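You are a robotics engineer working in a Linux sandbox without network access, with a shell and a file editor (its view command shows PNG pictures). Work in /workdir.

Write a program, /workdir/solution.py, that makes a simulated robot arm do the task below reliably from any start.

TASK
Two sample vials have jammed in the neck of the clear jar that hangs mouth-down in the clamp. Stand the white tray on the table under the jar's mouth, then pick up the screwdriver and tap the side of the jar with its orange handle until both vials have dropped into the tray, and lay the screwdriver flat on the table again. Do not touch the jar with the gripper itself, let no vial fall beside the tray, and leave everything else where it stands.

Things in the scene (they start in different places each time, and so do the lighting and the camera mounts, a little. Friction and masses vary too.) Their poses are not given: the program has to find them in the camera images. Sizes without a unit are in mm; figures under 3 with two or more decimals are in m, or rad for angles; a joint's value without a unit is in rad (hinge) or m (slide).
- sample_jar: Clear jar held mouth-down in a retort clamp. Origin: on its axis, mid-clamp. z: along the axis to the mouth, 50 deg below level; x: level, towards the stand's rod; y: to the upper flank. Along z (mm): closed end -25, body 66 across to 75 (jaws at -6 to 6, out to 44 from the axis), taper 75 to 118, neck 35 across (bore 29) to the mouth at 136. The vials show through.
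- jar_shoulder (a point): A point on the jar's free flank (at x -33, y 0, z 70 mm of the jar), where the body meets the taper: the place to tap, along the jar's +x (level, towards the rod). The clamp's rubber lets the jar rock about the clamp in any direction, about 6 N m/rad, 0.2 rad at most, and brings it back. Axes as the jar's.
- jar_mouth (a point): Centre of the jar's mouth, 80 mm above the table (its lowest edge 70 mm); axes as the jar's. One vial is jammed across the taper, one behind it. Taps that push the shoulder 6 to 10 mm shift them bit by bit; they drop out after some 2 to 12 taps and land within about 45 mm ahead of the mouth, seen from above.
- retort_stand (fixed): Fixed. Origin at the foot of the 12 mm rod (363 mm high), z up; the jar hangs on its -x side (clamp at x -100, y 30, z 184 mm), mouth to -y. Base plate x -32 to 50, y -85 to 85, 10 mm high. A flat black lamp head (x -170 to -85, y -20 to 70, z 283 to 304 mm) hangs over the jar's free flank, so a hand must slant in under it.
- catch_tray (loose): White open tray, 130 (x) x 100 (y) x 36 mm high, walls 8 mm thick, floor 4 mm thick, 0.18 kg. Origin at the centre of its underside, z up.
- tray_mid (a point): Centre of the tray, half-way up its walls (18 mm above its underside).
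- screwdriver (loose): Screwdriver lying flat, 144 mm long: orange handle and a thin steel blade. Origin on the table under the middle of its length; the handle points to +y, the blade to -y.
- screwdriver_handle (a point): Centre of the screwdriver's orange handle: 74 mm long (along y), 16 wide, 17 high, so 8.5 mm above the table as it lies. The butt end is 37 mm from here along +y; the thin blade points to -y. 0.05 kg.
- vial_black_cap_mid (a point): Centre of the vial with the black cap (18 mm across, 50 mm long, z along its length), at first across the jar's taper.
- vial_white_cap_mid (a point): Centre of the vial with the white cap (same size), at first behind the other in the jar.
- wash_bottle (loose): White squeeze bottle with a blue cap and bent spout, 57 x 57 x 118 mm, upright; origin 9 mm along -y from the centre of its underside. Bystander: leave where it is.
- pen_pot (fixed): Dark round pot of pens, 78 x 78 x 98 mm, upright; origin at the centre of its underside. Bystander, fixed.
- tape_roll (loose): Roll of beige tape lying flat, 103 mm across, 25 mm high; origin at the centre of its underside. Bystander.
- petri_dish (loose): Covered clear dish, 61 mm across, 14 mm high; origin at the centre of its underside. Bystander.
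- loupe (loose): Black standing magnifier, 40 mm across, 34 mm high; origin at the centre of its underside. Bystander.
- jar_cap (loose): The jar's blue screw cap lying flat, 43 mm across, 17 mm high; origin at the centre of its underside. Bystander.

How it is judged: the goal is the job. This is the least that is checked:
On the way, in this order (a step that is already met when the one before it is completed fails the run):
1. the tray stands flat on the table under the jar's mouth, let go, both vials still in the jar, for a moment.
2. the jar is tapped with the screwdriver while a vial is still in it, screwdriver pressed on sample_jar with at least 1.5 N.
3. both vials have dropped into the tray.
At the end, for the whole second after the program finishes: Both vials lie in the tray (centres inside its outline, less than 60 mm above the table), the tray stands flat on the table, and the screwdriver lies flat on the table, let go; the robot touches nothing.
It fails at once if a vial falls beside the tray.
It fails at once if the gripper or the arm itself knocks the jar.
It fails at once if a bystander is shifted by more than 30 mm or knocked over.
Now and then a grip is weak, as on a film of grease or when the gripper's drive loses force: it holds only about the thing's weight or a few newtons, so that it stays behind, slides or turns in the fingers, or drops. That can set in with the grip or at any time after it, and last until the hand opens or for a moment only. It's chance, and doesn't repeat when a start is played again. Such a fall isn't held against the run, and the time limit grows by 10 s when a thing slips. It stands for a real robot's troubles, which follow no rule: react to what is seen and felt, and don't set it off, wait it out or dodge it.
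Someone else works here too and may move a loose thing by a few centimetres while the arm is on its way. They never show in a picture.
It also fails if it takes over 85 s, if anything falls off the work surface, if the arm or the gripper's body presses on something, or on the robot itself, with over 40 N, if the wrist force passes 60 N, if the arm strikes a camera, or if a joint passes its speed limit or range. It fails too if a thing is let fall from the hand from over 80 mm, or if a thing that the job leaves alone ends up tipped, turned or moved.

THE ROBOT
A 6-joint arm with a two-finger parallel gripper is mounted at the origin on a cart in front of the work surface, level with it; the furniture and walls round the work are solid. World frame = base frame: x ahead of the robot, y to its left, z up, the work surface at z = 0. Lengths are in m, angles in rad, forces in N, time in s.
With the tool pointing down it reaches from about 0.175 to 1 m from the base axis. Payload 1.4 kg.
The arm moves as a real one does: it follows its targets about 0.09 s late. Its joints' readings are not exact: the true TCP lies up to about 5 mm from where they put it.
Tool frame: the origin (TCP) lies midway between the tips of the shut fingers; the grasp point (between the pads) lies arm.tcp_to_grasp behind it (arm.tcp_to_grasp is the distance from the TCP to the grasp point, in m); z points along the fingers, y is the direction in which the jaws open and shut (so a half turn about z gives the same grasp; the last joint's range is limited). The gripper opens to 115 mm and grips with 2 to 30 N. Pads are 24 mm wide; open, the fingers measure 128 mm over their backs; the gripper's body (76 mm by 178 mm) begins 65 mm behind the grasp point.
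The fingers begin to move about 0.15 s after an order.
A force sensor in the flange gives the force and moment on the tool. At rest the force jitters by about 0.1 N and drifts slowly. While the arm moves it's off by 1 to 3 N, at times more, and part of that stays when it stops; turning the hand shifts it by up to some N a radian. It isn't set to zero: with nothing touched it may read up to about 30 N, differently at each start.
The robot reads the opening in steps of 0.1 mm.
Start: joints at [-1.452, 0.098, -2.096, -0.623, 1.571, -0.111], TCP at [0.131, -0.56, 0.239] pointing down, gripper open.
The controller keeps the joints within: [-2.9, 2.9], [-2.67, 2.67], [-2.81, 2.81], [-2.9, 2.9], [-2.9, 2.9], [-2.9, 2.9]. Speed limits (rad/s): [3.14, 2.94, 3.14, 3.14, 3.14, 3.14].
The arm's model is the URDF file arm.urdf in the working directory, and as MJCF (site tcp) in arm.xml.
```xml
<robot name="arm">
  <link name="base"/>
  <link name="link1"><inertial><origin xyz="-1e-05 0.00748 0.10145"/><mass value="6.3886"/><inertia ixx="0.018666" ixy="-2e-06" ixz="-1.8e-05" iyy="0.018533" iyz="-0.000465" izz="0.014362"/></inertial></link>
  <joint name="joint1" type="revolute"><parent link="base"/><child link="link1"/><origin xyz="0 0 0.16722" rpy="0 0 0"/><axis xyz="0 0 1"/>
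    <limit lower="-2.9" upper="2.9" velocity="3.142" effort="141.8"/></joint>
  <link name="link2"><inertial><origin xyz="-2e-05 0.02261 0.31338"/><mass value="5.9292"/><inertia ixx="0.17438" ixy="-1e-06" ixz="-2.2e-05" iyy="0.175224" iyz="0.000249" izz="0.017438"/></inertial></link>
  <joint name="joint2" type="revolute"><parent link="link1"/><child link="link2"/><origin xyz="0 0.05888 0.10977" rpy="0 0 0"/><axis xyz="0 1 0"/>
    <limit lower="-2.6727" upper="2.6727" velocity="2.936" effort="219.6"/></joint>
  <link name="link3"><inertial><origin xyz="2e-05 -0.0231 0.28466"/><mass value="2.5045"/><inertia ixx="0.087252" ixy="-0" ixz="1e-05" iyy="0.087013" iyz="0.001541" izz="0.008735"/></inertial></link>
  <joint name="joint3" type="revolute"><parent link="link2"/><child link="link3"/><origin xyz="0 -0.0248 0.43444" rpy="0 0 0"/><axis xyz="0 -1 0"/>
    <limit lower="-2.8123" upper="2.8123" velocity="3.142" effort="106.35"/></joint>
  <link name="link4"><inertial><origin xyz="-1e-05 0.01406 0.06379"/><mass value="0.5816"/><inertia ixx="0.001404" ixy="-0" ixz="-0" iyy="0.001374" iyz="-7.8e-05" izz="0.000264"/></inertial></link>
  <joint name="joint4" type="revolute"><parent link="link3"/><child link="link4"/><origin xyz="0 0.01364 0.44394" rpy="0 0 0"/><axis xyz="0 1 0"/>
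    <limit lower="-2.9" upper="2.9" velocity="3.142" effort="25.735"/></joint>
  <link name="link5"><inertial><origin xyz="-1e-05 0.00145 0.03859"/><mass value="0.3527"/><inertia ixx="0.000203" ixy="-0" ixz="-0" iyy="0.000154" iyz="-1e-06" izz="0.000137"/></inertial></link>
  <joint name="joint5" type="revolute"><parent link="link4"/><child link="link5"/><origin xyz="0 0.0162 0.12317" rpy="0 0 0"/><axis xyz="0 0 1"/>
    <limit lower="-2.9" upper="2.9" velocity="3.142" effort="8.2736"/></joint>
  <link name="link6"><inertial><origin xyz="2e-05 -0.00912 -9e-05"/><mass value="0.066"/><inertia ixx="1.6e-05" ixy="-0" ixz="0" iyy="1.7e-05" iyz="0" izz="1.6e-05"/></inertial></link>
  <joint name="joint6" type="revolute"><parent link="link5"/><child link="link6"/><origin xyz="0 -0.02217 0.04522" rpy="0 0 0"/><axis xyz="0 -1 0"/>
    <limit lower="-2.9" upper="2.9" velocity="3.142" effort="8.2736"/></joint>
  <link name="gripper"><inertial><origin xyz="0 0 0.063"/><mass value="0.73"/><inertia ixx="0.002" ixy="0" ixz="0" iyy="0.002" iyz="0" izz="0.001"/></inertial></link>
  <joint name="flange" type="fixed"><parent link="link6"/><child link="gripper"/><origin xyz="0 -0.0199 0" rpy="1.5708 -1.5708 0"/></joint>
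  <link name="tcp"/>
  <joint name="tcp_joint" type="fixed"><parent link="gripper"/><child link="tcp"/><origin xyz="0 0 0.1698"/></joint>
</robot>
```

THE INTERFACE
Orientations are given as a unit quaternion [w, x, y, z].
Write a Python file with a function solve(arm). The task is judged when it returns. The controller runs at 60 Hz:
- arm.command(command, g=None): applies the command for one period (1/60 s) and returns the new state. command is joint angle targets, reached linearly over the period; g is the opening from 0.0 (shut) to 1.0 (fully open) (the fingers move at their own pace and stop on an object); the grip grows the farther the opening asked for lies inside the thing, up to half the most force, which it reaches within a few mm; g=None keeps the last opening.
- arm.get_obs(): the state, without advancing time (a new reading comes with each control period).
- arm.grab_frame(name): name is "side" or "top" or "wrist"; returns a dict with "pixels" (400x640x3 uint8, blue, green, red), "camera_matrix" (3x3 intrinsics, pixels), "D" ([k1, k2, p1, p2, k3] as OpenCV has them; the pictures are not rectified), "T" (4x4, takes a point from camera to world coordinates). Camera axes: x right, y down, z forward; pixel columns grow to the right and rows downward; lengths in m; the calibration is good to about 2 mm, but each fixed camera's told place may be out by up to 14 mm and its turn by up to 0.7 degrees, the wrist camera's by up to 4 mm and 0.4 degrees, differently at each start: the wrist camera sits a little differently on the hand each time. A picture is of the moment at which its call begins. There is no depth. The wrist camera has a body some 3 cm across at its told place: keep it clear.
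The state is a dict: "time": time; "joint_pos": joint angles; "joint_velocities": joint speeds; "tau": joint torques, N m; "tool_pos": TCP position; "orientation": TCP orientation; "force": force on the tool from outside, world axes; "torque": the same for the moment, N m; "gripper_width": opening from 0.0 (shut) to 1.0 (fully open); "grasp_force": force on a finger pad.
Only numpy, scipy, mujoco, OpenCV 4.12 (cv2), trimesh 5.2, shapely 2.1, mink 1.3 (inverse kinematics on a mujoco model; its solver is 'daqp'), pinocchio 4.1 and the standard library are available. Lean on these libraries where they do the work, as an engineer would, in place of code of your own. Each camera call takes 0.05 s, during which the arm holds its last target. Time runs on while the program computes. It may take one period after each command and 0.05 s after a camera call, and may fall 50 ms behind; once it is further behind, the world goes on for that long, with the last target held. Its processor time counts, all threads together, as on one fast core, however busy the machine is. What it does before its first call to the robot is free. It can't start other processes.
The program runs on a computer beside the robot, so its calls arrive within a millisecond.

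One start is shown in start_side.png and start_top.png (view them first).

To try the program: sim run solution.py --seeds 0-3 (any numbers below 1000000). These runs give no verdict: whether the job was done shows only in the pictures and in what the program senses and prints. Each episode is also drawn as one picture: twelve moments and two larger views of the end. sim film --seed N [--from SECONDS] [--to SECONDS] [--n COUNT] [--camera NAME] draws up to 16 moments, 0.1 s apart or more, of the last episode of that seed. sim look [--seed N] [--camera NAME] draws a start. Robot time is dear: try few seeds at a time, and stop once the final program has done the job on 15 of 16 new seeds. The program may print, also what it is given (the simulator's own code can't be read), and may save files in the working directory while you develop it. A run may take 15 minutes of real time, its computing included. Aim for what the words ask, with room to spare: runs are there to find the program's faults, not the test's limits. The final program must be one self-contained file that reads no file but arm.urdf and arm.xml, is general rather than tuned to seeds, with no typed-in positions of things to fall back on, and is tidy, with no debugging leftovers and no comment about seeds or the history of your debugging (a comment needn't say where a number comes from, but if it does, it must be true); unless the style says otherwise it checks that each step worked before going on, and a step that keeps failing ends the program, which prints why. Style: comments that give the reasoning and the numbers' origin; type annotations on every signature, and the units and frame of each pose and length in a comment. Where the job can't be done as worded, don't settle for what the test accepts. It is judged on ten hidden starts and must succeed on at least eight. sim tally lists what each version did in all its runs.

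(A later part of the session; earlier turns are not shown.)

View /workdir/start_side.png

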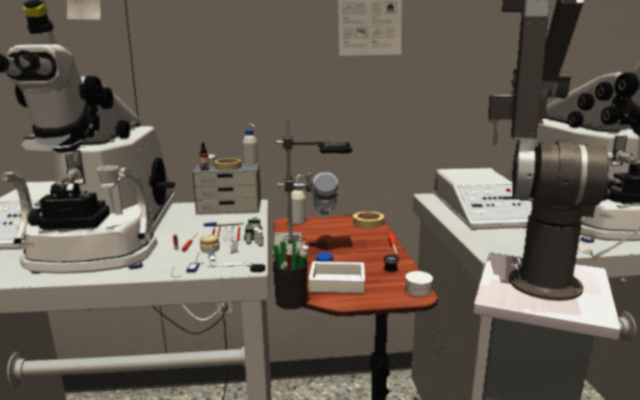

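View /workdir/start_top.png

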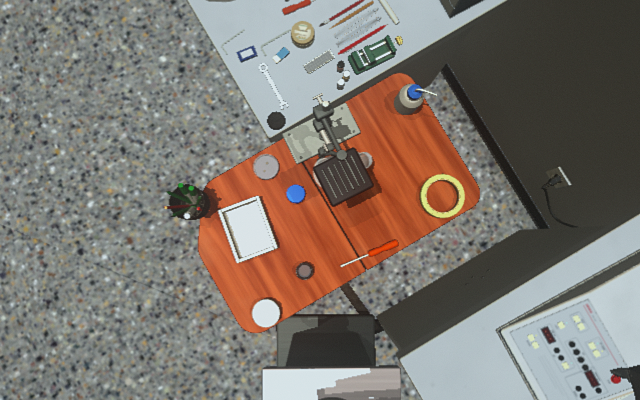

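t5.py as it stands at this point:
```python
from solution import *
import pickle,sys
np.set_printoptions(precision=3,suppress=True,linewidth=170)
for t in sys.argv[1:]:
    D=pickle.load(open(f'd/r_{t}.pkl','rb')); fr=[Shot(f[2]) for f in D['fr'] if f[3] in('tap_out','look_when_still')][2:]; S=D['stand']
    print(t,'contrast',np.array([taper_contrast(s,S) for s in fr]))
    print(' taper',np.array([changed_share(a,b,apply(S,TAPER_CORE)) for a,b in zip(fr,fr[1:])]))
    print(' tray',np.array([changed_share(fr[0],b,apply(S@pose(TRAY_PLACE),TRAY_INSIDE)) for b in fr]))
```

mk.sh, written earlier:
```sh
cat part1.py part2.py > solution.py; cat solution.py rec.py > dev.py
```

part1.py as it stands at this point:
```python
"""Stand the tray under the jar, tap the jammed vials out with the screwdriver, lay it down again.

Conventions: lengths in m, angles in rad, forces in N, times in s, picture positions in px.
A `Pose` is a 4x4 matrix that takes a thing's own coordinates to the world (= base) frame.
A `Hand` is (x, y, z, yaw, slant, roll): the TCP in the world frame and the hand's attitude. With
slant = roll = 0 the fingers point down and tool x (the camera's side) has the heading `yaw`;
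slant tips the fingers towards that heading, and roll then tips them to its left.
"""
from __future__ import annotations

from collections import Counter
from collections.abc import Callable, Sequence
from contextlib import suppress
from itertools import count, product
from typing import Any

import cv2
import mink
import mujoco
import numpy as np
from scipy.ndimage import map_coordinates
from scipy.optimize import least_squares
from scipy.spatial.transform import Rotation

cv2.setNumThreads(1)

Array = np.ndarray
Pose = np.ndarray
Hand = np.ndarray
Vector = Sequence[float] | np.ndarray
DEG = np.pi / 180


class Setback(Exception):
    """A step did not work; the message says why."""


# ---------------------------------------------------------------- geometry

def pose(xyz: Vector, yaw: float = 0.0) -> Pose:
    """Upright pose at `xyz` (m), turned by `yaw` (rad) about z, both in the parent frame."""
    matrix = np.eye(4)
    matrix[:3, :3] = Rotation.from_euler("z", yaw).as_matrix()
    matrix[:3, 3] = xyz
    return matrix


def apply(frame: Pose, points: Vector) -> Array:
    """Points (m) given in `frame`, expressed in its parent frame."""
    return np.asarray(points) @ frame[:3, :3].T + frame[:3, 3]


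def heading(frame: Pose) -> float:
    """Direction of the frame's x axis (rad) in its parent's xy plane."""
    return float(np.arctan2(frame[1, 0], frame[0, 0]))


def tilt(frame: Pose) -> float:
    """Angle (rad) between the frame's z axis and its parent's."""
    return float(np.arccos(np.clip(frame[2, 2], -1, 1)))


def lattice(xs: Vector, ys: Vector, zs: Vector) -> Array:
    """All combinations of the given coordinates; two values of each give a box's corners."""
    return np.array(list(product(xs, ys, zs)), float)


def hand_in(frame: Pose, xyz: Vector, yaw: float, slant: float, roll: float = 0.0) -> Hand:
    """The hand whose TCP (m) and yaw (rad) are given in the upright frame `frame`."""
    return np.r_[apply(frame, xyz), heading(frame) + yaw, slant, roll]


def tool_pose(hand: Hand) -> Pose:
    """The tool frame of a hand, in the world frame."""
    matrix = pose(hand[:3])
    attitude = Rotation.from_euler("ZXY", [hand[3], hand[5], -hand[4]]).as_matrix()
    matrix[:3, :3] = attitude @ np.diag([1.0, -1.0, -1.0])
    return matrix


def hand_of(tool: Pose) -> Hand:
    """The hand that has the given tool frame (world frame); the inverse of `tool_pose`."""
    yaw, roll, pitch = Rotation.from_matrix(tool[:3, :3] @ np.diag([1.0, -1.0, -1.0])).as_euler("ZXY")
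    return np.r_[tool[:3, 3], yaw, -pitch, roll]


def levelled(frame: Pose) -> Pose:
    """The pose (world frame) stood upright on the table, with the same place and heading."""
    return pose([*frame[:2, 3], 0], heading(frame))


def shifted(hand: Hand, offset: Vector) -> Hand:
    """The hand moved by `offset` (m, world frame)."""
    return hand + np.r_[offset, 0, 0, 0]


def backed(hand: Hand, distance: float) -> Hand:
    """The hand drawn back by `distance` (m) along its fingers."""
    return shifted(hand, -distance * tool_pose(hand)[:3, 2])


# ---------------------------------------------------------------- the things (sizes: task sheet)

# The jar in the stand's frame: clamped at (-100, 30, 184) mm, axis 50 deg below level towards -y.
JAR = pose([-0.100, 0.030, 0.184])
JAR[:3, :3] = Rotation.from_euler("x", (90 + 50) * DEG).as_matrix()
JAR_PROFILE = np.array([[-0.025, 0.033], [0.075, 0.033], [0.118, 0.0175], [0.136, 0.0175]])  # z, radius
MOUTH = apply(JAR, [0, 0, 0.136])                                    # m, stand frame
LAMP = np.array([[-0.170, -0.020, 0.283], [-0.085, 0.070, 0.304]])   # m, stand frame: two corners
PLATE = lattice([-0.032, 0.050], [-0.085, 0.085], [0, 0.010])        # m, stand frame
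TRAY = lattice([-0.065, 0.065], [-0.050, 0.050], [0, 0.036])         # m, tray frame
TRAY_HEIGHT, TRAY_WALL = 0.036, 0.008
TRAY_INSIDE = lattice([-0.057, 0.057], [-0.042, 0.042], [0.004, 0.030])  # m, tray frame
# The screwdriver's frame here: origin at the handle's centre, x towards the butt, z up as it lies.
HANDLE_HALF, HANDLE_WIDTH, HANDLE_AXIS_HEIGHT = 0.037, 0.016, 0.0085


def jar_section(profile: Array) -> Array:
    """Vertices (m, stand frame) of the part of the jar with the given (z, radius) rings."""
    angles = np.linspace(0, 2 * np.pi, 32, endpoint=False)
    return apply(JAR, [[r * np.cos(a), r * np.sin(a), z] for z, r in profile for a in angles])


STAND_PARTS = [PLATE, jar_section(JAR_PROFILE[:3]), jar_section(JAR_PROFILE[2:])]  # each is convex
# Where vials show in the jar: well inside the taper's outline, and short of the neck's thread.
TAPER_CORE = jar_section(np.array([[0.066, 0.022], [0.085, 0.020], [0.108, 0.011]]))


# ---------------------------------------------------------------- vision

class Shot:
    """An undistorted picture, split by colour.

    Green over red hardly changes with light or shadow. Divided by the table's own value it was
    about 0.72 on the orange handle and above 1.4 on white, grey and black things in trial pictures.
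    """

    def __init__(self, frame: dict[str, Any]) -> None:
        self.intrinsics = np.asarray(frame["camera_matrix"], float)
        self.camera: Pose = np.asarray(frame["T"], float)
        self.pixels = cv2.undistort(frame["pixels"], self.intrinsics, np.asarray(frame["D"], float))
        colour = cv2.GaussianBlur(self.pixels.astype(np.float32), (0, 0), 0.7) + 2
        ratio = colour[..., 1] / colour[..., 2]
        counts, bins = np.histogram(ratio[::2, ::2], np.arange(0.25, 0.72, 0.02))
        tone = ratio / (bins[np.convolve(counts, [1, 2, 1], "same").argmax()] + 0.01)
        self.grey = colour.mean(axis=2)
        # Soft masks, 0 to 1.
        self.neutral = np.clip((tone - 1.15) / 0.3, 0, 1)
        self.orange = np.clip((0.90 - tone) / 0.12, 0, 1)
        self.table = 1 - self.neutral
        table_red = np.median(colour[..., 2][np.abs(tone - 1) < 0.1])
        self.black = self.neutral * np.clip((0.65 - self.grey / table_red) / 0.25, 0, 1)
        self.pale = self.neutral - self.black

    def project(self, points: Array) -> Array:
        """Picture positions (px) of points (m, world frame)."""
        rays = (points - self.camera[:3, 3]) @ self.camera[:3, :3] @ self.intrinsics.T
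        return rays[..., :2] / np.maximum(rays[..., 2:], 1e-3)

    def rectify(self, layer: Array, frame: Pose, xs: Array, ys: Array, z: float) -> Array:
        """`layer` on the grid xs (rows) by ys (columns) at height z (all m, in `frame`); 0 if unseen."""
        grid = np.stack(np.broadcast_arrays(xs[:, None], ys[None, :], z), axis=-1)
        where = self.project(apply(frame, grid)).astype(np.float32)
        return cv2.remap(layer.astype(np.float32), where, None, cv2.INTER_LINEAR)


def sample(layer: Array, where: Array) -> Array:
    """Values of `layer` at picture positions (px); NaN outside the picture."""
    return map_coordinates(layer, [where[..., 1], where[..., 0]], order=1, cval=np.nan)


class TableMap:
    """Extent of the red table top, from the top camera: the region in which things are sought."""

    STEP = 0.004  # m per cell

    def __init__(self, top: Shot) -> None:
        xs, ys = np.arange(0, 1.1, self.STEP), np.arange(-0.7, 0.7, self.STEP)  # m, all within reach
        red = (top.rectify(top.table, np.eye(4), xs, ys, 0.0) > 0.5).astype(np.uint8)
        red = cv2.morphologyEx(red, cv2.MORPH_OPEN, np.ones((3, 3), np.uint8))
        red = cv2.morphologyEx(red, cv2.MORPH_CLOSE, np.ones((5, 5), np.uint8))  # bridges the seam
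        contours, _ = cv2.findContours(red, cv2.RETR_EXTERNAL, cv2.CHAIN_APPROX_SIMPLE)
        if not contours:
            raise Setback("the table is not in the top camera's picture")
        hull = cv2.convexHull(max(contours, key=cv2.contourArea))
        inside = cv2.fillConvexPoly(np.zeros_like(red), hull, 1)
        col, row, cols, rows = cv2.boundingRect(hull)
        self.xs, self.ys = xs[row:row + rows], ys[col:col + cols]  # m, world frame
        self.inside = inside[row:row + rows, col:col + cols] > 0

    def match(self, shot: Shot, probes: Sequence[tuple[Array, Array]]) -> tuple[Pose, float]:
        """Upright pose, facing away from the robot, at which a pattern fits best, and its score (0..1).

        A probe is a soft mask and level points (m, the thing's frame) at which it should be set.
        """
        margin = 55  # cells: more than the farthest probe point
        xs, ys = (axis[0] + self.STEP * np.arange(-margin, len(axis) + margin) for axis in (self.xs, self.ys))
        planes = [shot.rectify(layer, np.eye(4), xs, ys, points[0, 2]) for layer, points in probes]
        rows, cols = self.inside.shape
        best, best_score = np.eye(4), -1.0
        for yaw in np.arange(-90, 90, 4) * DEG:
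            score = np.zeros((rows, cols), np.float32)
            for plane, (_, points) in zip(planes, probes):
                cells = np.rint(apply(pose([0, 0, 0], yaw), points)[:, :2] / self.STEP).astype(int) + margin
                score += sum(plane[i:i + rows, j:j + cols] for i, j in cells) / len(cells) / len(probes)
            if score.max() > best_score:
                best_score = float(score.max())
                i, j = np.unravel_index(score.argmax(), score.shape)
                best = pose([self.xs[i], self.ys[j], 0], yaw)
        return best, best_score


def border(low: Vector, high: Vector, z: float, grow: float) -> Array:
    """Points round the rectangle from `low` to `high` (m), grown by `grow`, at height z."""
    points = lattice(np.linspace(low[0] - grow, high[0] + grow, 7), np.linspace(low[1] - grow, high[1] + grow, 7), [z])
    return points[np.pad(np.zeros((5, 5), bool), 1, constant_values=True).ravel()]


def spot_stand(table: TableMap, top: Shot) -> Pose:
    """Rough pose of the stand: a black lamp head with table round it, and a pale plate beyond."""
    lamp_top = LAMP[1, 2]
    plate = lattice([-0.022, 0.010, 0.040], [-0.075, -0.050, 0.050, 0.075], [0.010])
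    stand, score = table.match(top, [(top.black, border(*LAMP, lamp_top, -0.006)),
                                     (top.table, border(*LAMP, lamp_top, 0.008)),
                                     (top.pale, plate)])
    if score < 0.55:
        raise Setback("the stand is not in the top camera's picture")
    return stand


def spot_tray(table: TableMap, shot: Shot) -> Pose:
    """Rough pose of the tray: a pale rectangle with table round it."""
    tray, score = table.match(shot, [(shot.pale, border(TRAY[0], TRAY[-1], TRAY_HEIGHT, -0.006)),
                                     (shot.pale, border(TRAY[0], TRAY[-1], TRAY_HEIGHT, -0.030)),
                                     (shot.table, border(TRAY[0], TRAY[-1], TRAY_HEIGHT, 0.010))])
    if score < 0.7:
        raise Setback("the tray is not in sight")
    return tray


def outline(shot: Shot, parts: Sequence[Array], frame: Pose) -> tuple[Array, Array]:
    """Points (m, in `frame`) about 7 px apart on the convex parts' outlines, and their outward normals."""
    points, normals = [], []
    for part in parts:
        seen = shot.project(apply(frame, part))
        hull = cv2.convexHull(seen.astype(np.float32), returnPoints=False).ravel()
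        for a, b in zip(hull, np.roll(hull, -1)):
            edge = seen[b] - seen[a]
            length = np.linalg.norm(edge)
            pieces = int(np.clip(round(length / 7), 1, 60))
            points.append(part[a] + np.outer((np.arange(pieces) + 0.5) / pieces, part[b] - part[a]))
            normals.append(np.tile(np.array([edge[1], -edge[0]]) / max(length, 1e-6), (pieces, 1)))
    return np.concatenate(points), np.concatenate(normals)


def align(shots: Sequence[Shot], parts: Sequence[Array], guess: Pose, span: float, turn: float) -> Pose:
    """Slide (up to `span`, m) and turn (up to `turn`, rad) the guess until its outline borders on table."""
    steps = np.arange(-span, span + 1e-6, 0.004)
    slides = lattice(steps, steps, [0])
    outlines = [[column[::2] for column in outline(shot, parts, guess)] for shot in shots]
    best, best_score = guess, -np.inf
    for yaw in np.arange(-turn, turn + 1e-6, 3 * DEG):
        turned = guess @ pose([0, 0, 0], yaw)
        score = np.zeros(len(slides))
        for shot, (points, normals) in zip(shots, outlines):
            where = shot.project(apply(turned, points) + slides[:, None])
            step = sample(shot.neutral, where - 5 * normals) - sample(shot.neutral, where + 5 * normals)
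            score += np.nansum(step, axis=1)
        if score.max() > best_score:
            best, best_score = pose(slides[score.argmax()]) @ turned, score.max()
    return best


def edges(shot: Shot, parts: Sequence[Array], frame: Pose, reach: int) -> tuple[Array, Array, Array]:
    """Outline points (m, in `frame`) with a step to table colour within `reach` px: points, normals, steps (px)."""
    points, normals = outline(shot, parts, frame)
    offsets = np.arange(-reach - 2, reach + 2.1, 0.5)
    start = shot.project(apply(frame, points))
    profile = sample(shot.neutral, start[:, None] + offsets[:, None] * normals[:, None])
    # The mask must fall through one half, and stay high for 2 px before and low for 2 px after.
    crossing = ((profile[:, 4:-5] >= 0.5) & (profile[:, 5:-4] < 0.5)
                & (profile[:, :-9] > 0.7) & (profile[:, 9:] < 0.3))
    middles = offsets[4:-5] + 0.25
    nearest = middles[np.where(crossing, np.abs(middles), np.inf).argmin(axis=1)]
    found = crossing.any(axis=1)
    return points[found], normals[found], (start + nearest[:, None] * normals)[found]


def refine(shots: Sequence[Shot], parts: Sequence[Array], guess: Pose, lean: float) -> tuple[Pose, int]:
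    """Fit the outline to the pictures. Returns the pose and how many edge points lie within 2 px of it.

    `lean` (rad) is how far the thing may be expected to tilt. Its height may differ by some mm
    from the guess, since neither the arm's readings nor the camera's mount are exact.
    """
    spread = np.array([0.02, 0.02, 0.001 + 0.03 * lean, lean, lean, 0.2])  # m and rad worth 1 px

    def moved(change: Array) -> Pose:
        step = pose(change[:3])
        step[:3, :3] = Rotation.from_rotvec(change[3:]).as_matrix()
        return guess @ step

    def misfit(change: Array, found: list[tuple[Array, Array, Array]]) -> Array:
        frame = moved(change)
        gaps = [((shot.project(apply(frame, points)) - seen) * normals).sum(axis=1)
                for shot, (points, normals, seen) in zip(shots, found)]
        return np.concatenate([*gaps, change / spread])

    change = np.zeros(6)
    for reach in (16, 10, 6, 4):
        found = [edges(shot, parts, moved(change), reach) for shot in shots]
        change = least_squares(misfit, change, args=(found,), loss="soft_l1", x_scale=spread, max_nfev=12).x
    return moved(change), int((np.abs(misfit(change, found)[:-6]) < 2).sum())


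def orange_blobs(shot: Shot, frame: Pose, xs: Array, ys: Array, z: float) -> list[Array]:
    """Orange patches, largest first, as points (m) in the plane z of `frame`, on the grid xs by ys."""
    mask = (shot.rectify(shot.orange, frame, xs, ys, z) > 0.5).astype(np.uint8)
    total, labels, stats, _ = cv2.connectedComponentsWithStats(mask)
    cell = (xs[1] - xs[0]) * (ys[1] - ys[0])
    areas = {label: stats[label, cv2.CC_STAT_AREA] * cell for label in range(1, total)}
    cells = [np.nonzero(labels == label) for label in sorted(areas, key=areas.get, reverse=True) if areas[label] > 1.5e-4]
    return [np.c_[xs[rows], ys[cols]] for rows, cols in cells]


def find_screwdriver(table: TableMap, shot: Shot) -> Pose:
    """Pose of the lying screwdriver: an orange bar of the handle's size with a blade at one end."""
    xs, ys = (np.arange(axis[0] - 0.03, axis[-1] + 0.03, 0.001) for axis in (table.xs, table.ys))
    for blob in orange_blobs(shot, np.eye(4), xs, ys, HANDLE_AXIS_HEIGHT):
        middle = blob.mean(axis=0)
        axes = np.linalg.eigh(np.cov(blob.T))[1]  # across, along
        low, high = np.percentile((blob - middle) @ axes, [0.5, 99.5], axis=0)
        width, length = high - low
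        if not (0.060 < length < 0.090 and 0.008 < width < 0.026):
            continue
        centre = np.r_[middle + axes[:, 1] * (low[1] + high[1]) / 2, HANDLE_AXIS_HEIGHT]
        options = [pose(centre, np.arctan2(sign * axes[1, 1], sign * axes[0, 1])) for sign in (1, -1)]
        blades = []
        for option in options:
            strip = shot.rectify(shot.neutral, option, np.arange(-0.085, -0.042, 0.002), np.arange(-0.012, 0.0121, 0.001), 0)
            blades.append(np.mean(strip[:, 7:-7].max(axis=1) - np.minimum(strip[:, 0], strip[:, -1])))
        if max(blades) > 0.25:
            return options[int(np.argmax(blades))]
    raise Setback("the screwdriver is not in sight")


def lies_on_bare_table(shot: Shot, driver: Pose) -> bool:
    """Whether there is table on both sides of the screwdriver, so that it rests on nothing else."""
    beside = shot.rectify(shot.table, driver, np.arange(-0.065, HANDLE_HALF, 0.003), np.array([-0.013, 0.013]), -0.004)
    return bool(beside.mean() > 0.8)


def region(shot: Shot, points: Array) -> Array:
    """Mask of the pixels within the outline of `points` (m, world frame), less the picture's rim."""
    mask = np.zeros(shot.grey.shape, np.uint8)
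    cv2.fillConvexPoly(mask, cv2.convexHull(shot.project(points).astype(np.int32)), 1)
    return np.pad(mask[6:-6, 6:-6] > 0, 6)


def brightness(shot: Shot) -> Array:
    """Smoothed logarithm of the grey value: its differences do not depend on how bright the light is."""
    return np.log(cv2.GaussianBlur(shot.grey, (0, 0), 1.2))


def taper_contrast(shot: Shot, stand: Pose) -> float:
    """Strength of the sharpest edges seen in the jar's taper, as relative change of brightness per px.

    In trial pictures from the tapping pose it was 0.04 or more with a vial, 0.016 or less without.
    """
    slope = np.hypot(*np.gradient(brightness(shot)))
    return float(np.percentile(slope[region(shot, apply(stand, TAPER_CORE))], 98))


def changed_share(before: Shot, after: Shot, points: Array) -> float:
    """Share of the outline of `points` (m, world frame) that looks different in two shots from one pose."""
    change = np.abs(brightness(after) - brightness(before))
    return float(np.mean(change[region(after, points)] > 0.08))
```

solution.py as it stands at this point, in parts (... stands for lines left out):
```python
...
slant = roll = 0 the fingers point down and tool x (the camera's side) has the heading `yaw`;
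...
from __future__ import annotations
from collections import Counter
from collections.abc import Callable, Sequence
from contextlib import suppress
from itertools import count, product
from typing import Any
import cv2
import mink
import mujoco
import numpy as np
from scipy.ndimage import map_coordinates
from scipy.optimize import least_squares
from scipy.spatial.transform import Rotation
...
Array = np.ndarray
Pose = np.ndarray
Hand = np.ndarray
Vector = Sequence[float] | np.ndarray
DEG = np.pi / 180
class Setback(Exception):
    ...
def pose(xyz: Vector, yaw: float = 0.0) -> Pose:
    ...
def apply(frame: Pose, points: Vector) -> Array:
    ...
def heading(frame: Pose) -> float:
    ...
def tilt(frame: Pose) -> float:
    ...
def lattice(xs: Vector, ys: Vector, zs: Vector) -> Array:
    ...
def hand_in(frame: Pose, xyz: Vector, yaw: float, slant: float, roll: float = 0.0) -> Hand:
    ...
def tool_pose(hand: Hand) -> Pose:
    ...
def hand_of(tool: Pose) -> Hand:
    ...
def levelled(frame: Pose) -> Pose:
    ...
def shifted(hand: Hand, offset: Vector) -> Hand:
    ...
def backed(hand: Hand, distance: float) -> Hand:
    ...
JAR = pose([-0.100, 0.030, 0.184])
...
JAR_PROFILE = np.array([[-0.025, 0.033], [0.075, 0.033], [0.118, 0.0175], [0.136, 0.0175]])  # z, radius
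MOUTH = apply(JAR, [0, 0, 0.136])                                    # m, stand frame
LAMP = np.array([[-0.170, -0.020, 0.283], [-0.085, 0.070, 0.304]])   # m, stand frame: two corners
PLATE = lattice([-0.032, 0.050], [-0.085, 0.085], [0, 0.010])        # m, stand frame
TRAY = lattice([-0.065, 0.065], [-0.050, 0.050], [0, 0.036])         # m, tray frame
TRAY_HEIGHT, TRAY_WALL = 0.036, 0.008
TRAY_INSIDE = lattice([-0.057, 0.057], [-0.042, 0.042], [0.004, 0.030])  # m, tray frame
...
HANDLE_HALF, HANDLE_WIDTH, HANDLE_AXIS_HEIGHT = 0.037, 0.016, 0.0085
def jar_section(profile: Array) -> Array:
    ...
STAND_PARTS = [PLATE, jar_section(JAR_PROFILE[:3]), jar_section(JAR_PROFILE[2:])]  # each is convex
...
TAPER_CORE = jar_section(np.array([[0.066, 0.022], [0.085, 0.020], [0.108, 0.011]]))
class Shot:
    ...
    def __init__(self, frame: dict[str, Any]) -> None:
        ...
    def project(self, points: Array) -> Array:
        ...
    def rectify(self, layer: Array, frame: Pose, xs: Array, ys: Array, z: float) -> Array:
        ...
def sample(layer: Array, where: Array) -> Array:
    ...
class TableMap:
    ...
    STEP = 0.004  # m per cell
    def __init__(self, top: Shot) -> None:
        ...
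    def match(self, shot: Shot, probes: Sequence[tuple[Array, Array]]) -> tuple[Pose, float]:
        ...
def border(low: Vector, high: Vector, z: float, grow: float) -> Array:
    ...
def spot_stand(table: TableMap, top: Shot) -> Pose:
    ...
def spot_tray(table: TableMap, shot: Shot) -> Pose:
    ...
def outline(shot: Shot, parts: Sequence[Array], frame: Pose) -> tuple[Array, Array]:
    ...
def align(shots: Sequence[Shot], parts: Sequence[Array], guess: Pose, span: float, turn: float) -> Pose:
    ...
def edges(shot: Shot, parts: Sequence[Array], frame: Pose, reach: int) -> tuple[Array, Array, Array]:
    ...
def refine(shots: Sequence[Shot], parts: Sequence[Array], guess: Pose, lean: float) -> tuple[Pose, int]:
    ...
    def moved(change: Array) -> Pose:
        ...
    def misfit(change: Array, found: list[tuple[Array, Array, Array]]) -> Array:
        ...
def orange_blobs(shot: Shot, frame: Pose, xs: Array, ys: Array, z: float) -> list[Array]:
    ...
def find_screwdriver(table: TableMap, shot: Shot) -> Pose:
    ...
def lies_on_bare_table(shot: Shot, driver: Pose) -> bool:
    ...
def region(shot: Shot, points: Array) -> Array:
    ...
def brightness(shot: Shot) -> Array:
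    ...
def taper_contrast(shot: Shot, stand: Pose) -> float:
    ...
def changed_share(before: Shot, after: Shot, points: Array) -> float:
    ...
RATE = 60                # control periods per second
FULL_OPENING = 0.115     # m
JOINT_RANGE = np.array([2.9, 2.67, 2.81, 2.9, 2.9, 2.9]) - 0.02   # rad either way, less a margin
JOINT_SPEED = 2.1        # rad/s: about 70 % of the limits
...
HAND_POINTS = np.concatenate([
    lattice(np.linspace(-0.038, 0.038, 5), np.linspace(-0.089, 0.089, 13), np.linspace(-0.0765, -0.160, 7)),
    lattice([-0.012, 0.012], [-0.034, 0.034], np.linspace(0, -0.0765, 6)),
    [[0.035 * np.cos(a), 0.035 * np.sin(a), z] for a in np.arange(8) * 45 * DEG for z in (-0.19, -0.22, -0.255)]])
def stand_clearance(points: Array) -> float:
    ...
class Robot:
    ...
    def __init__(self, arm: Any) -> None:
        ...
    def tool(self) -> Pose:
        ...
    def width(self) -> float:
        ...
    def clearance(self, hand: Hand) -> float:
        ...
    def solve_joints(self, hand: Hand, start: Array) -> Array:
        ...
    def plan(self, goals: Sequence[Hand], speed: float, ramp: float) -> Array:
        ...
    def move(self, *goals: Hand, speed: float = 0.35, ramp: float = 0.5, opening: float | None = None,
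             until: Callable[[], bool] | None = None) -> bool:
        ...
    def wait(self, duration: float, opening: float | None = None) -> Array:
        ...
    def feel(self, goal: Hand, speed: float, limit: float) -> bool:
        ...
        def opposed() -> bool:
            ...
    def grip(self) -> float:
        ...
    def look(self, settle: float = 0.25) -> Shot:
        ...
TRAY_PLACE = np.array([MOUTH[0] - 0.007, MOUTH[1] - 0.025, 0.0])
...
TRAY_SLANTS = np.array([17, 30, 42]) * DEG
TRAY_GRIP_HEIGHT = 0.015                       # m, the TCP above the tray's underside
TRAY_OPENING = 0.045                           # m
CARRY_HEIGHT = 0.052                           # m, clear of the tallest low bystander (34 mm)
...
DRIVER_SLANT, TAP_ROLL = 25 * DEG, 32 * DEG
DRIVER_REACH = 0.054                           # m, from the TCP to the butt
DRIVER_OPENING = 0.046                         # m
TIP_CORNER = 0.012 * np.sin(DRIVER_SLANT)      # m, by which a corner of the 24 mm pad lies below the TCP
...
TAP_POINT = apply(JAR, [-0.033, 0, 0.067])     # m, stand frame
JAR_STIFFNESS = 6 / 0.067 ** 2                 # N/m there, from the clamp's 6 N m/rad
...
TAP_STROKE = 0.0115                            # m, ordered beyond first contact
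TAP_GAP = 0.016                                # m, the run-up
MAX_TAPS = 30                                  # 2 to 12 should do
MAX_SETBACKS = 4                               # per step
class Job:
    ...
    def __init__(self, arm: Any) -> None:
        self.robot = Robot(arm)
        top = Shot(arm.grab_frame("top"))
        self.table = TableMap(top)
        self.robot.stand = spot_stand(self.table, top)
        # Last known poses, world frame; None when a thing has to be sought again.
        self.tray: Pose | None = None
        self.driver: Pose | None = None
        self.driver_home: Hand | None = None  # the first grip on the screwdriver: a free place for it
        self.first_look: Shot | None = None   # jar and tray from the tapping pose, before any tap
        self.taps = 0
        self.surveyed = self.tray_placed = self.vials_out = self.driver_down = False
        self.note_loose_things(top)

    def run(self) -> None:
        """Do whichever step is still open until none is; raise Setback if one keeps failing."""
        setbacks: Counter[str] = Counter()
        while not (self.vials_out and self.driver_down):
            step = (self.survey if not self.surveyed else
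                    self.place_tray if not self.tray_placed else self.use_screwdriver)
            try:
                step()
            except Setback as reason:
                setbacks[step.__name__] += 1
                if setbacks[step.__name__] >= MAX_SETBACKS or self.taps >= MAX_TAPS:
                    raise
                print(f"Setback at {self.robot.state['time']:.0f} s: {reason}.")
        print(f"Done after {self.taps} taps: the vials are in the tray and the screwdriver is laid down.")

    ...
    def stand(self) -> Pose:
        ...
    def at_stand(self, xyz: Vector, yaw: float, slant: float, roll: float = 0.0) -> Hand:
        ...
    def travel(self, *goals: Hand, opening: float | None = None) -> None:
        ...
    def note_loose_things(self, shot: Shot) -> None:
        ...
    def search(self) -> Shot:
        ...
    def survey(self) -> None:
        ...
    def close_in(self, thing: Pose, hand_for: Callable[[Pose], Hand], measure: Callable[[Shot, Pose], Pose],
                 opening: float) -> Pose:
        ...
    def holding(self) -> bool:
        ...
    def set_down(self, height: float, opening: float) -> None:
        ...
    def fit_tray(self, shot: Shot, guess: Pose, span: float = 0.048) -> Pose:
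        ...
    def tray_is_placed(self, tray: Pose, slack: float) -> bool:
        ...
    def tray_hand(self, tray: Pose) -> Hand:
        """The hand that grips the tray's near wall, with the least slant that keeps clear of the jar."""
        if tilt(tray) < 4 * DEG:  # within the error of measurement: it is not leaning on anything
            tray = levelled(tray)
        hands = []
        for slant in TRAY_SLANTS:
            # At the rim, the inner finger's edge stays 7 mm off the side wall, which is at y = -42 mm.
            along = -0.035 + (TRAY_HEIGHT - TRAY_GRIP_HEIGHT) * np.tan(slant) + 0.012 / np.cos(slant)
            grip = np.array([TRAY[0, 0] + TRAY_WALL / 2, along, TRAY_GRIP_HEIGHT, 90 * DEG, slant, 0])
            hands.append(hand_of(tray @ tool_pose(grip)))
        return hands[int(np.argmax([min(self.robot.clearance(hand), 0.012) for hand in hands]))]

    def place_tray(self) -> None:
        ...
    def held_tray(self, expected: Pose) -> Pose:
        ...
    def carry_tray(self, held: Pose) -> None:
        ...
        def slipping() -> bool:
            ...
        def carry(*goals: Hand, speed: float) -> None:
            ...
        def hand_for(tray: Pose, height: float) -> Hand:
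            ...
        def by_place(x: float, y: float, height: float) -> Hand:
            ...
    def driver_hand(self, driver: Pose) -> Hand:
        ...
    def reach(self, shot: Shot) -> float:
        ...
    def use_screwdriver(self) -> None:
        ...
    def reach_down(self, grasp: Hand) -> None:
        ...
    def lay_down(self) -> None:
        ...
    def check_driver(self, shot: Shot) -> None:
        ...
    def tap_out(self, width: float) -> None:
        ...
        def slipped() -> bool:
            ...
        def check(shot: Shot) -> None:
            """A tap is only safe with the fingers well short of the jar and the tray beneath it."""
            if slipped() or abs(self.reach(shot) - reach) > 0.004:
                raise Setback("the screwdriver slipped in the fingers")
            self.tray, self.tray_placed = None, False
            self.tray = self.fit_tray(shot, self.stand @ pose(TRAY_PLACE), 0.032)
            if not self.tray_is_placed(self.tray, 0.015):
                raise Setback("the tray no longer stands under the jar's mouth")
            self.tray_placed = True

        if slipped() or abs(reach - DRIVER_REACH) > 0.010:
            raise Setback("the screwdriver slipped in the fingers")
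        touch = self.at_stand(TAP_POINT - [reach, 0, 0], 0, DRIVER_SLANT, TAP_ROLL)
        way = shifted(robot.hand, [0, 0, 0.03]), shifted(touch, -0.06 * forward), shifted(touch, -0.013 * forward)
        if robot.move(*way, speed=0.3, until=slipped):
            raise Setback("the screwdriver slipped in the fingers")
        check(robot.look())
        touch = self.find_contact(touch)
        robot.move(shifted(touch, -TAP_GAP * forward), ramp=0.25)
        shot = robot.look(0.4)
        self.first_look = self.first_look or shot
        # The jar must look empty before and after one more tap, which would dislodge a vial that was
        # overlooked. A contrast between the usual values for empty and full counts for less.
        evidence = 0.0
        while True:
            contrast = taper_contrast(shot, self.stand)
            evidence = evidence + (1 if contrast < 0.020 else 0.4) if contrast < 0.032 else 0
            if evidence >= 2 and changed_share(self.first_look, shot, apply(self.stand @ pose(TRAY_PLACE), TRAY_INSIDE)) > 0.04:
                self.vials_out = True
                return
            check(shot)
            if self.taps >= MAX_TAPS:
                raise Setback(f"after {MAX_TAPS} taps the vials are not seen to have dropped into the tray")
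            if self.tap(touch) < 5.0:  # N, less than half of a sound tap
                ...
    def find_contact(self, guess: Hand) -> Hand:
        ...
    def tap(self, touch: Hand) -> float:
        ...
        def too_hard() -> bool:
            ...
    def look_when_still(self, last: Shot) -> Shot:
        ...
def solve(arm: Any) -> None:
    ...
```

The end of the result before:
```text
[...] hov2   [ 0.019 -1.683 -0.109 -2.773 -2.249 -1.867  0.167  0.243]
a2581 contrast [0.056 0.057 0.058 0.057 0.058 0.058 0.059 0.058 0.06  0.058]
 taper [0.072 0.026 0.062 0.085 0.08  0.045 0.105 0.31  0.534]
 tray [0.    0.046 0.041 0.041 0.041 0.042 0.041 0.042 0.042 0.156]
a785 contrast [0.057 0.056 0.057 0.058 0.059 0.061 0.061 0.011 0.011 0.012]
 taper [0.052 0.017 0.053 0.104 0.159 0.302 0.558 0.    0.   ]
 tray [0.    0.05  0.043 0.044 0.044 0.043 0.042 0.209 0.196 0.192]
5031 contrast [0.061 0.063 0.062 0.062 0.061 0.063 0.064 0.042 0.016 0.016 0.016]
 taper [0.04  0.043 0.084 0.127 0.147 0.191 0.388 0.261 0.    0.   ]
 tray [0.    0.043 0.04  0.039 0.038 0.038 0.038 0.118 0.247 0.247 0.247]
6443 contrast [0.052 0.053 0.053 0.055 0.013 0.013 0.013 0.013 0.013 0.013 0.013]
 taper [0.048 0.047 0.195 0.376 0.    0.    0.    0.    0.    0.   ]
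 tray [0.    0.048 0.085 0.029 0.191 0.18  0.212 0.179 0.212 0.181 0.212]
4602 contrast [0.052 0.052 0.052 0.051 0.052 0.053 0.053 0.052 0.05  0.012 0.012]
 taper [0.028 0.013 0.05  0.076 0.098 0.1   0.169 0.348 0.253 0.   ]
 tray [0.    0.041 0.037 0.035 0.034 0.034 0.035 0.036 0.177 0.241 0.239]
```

```bash
cd /workdir; python - <<'E'
s=open('part1.py').read()
s=s.replace('''    change = np.abs(brightness(after) - brightness(before))
    return float(np.mean(change[region(after, points)] > 0.08))''','''    change = (np.abs(brightness(after) - brightness(before)) > 0.08).astype(np.uint8)
    # Slivers are only the camera standing a fraction of a mm elsewhere.
    change = cv2.morphologyEx(change, cv2.MORPH_OPEN, np.ones((7, 7), np.uint8))
    return float(np.mean(change[region(after, points)]))''')
open('part1.py','w').write(s)
s=open('part2.py').read()
s=s.replace('''        return hands[int(np.argmax([min(self.robot.clearance(hand), 0.012) for hand in hands]))]''','''        gaps = [min(self.robot.clearance(backed(hand, back)) for back in (0, 0.035, 0.07)) for hand in hands]
        return hands[int(np.argmax(np.minimum(gaps, 0.012)))]''')
s=s.replace('''            if evidence >= 2 and changed_share(self.first_look, shot, apply(self.stand @ pose(TRAY_PLACE), TRAY_INSIDE)) > 0.04:
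                self.vials_out = True
''','''            if evidence >= 2:
                inside = apply(self.stand @ pose(TRAY_PLACE), TRAY_INSIDE)
                self.vials_out, self.tray_filled = True, changed_share(self.first_look, shot, inside) > 0.03
''')
s=s.replace("self.surveyed = self.tray_placed = self.vials_out = self.driver_down = False","self.surveyed = self.tray_placed = self.vials_out = self.tray_filled = self.driver_down = False")
s=s.replace('''        print(f"Done after {self.taps} taps: the vials are in the tray and the screwdriver is laid down.")''','''        if not self.tray_filled:
            raise Setback("the jar is empty, but nothing is seen to have dropped into the tray")
        print(f"Done after {self.taps} taps: the jar is empty, the tray filled and the screwdriver laid down.")''')
s=s.replace("the vials are not seen to have dropped into the tray\")\n            if self.tap","the jar still does not look empty\")\n            if self.tap")
open('part2.py','w').write(s)
E
sh mk.sh; python t2.py | grep FAIL; python t5.py a2581 a785 5031 6443 4602
```

```text
58 hov the hand would come too close to the jar or the lamp FAIL the hand has no free way past the jar and the lamp [0.45 0.11 0.07 1.88 0.3  0.  ] [0.697 0.023] 0.03490658503988659
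a2581 contrast [0.056 0.057 0.058 0.057 0.058 0.058 0.059 0.058 0.06  0.058]
 taper [0.    0.    0.    0.    0.    0.    0.    0.246 0.515]
 tray [0.    0.    0.    0.    0.    0.    0.    0.    0.    0.121]
a785 contrast [0.057 0.056 0.057 0.058 0.059 0.061 0.061 0.011 0.011 0.012]
 taper [0.    0.    0.    0.023 0.059 0.258 0.551 0.    0.   ]
 tray [0.    0.    0.    0.    0.    0.    0.    0.172 0.154 0.153]
5031 contrast [0.061 0.063 0.062 0.062 0.061 0.063 0.064 0.042 0.016 0.016 0.016]
 taper [0.    0.    0.006 0.03  0.052 0.092 0.35  0.261 0.    0.   ]
 tray [0.    0.    0.    0.    0.    0.    0.    0.068 0.188 0.188 0.188]
6443 contrast [0.052 0.053 0.053 0.055 0.013 0.013 0.013 0.013 0.013 0.013 0.013]
 taper [0.    0.    0.143 0.364 0.    0.    0.    0.    0.    0.   ]
 tray [0.    0.    0.    0.    0.115 0.129 0.131 0.129 0.131 0.13  0.131]
4602 contrast [0.052 0.052 0.052 0.051 0.052 0.053 0.053 0.052 0.05  0.012 0.012]
 taper [0.    0.    0.    0.    0.018 0.    0.116 0.332 0.251 0.   ]
 tray [0.    0.    0.    0.    0.    0.    0.    0.    0.14  0.207 0.203]
```

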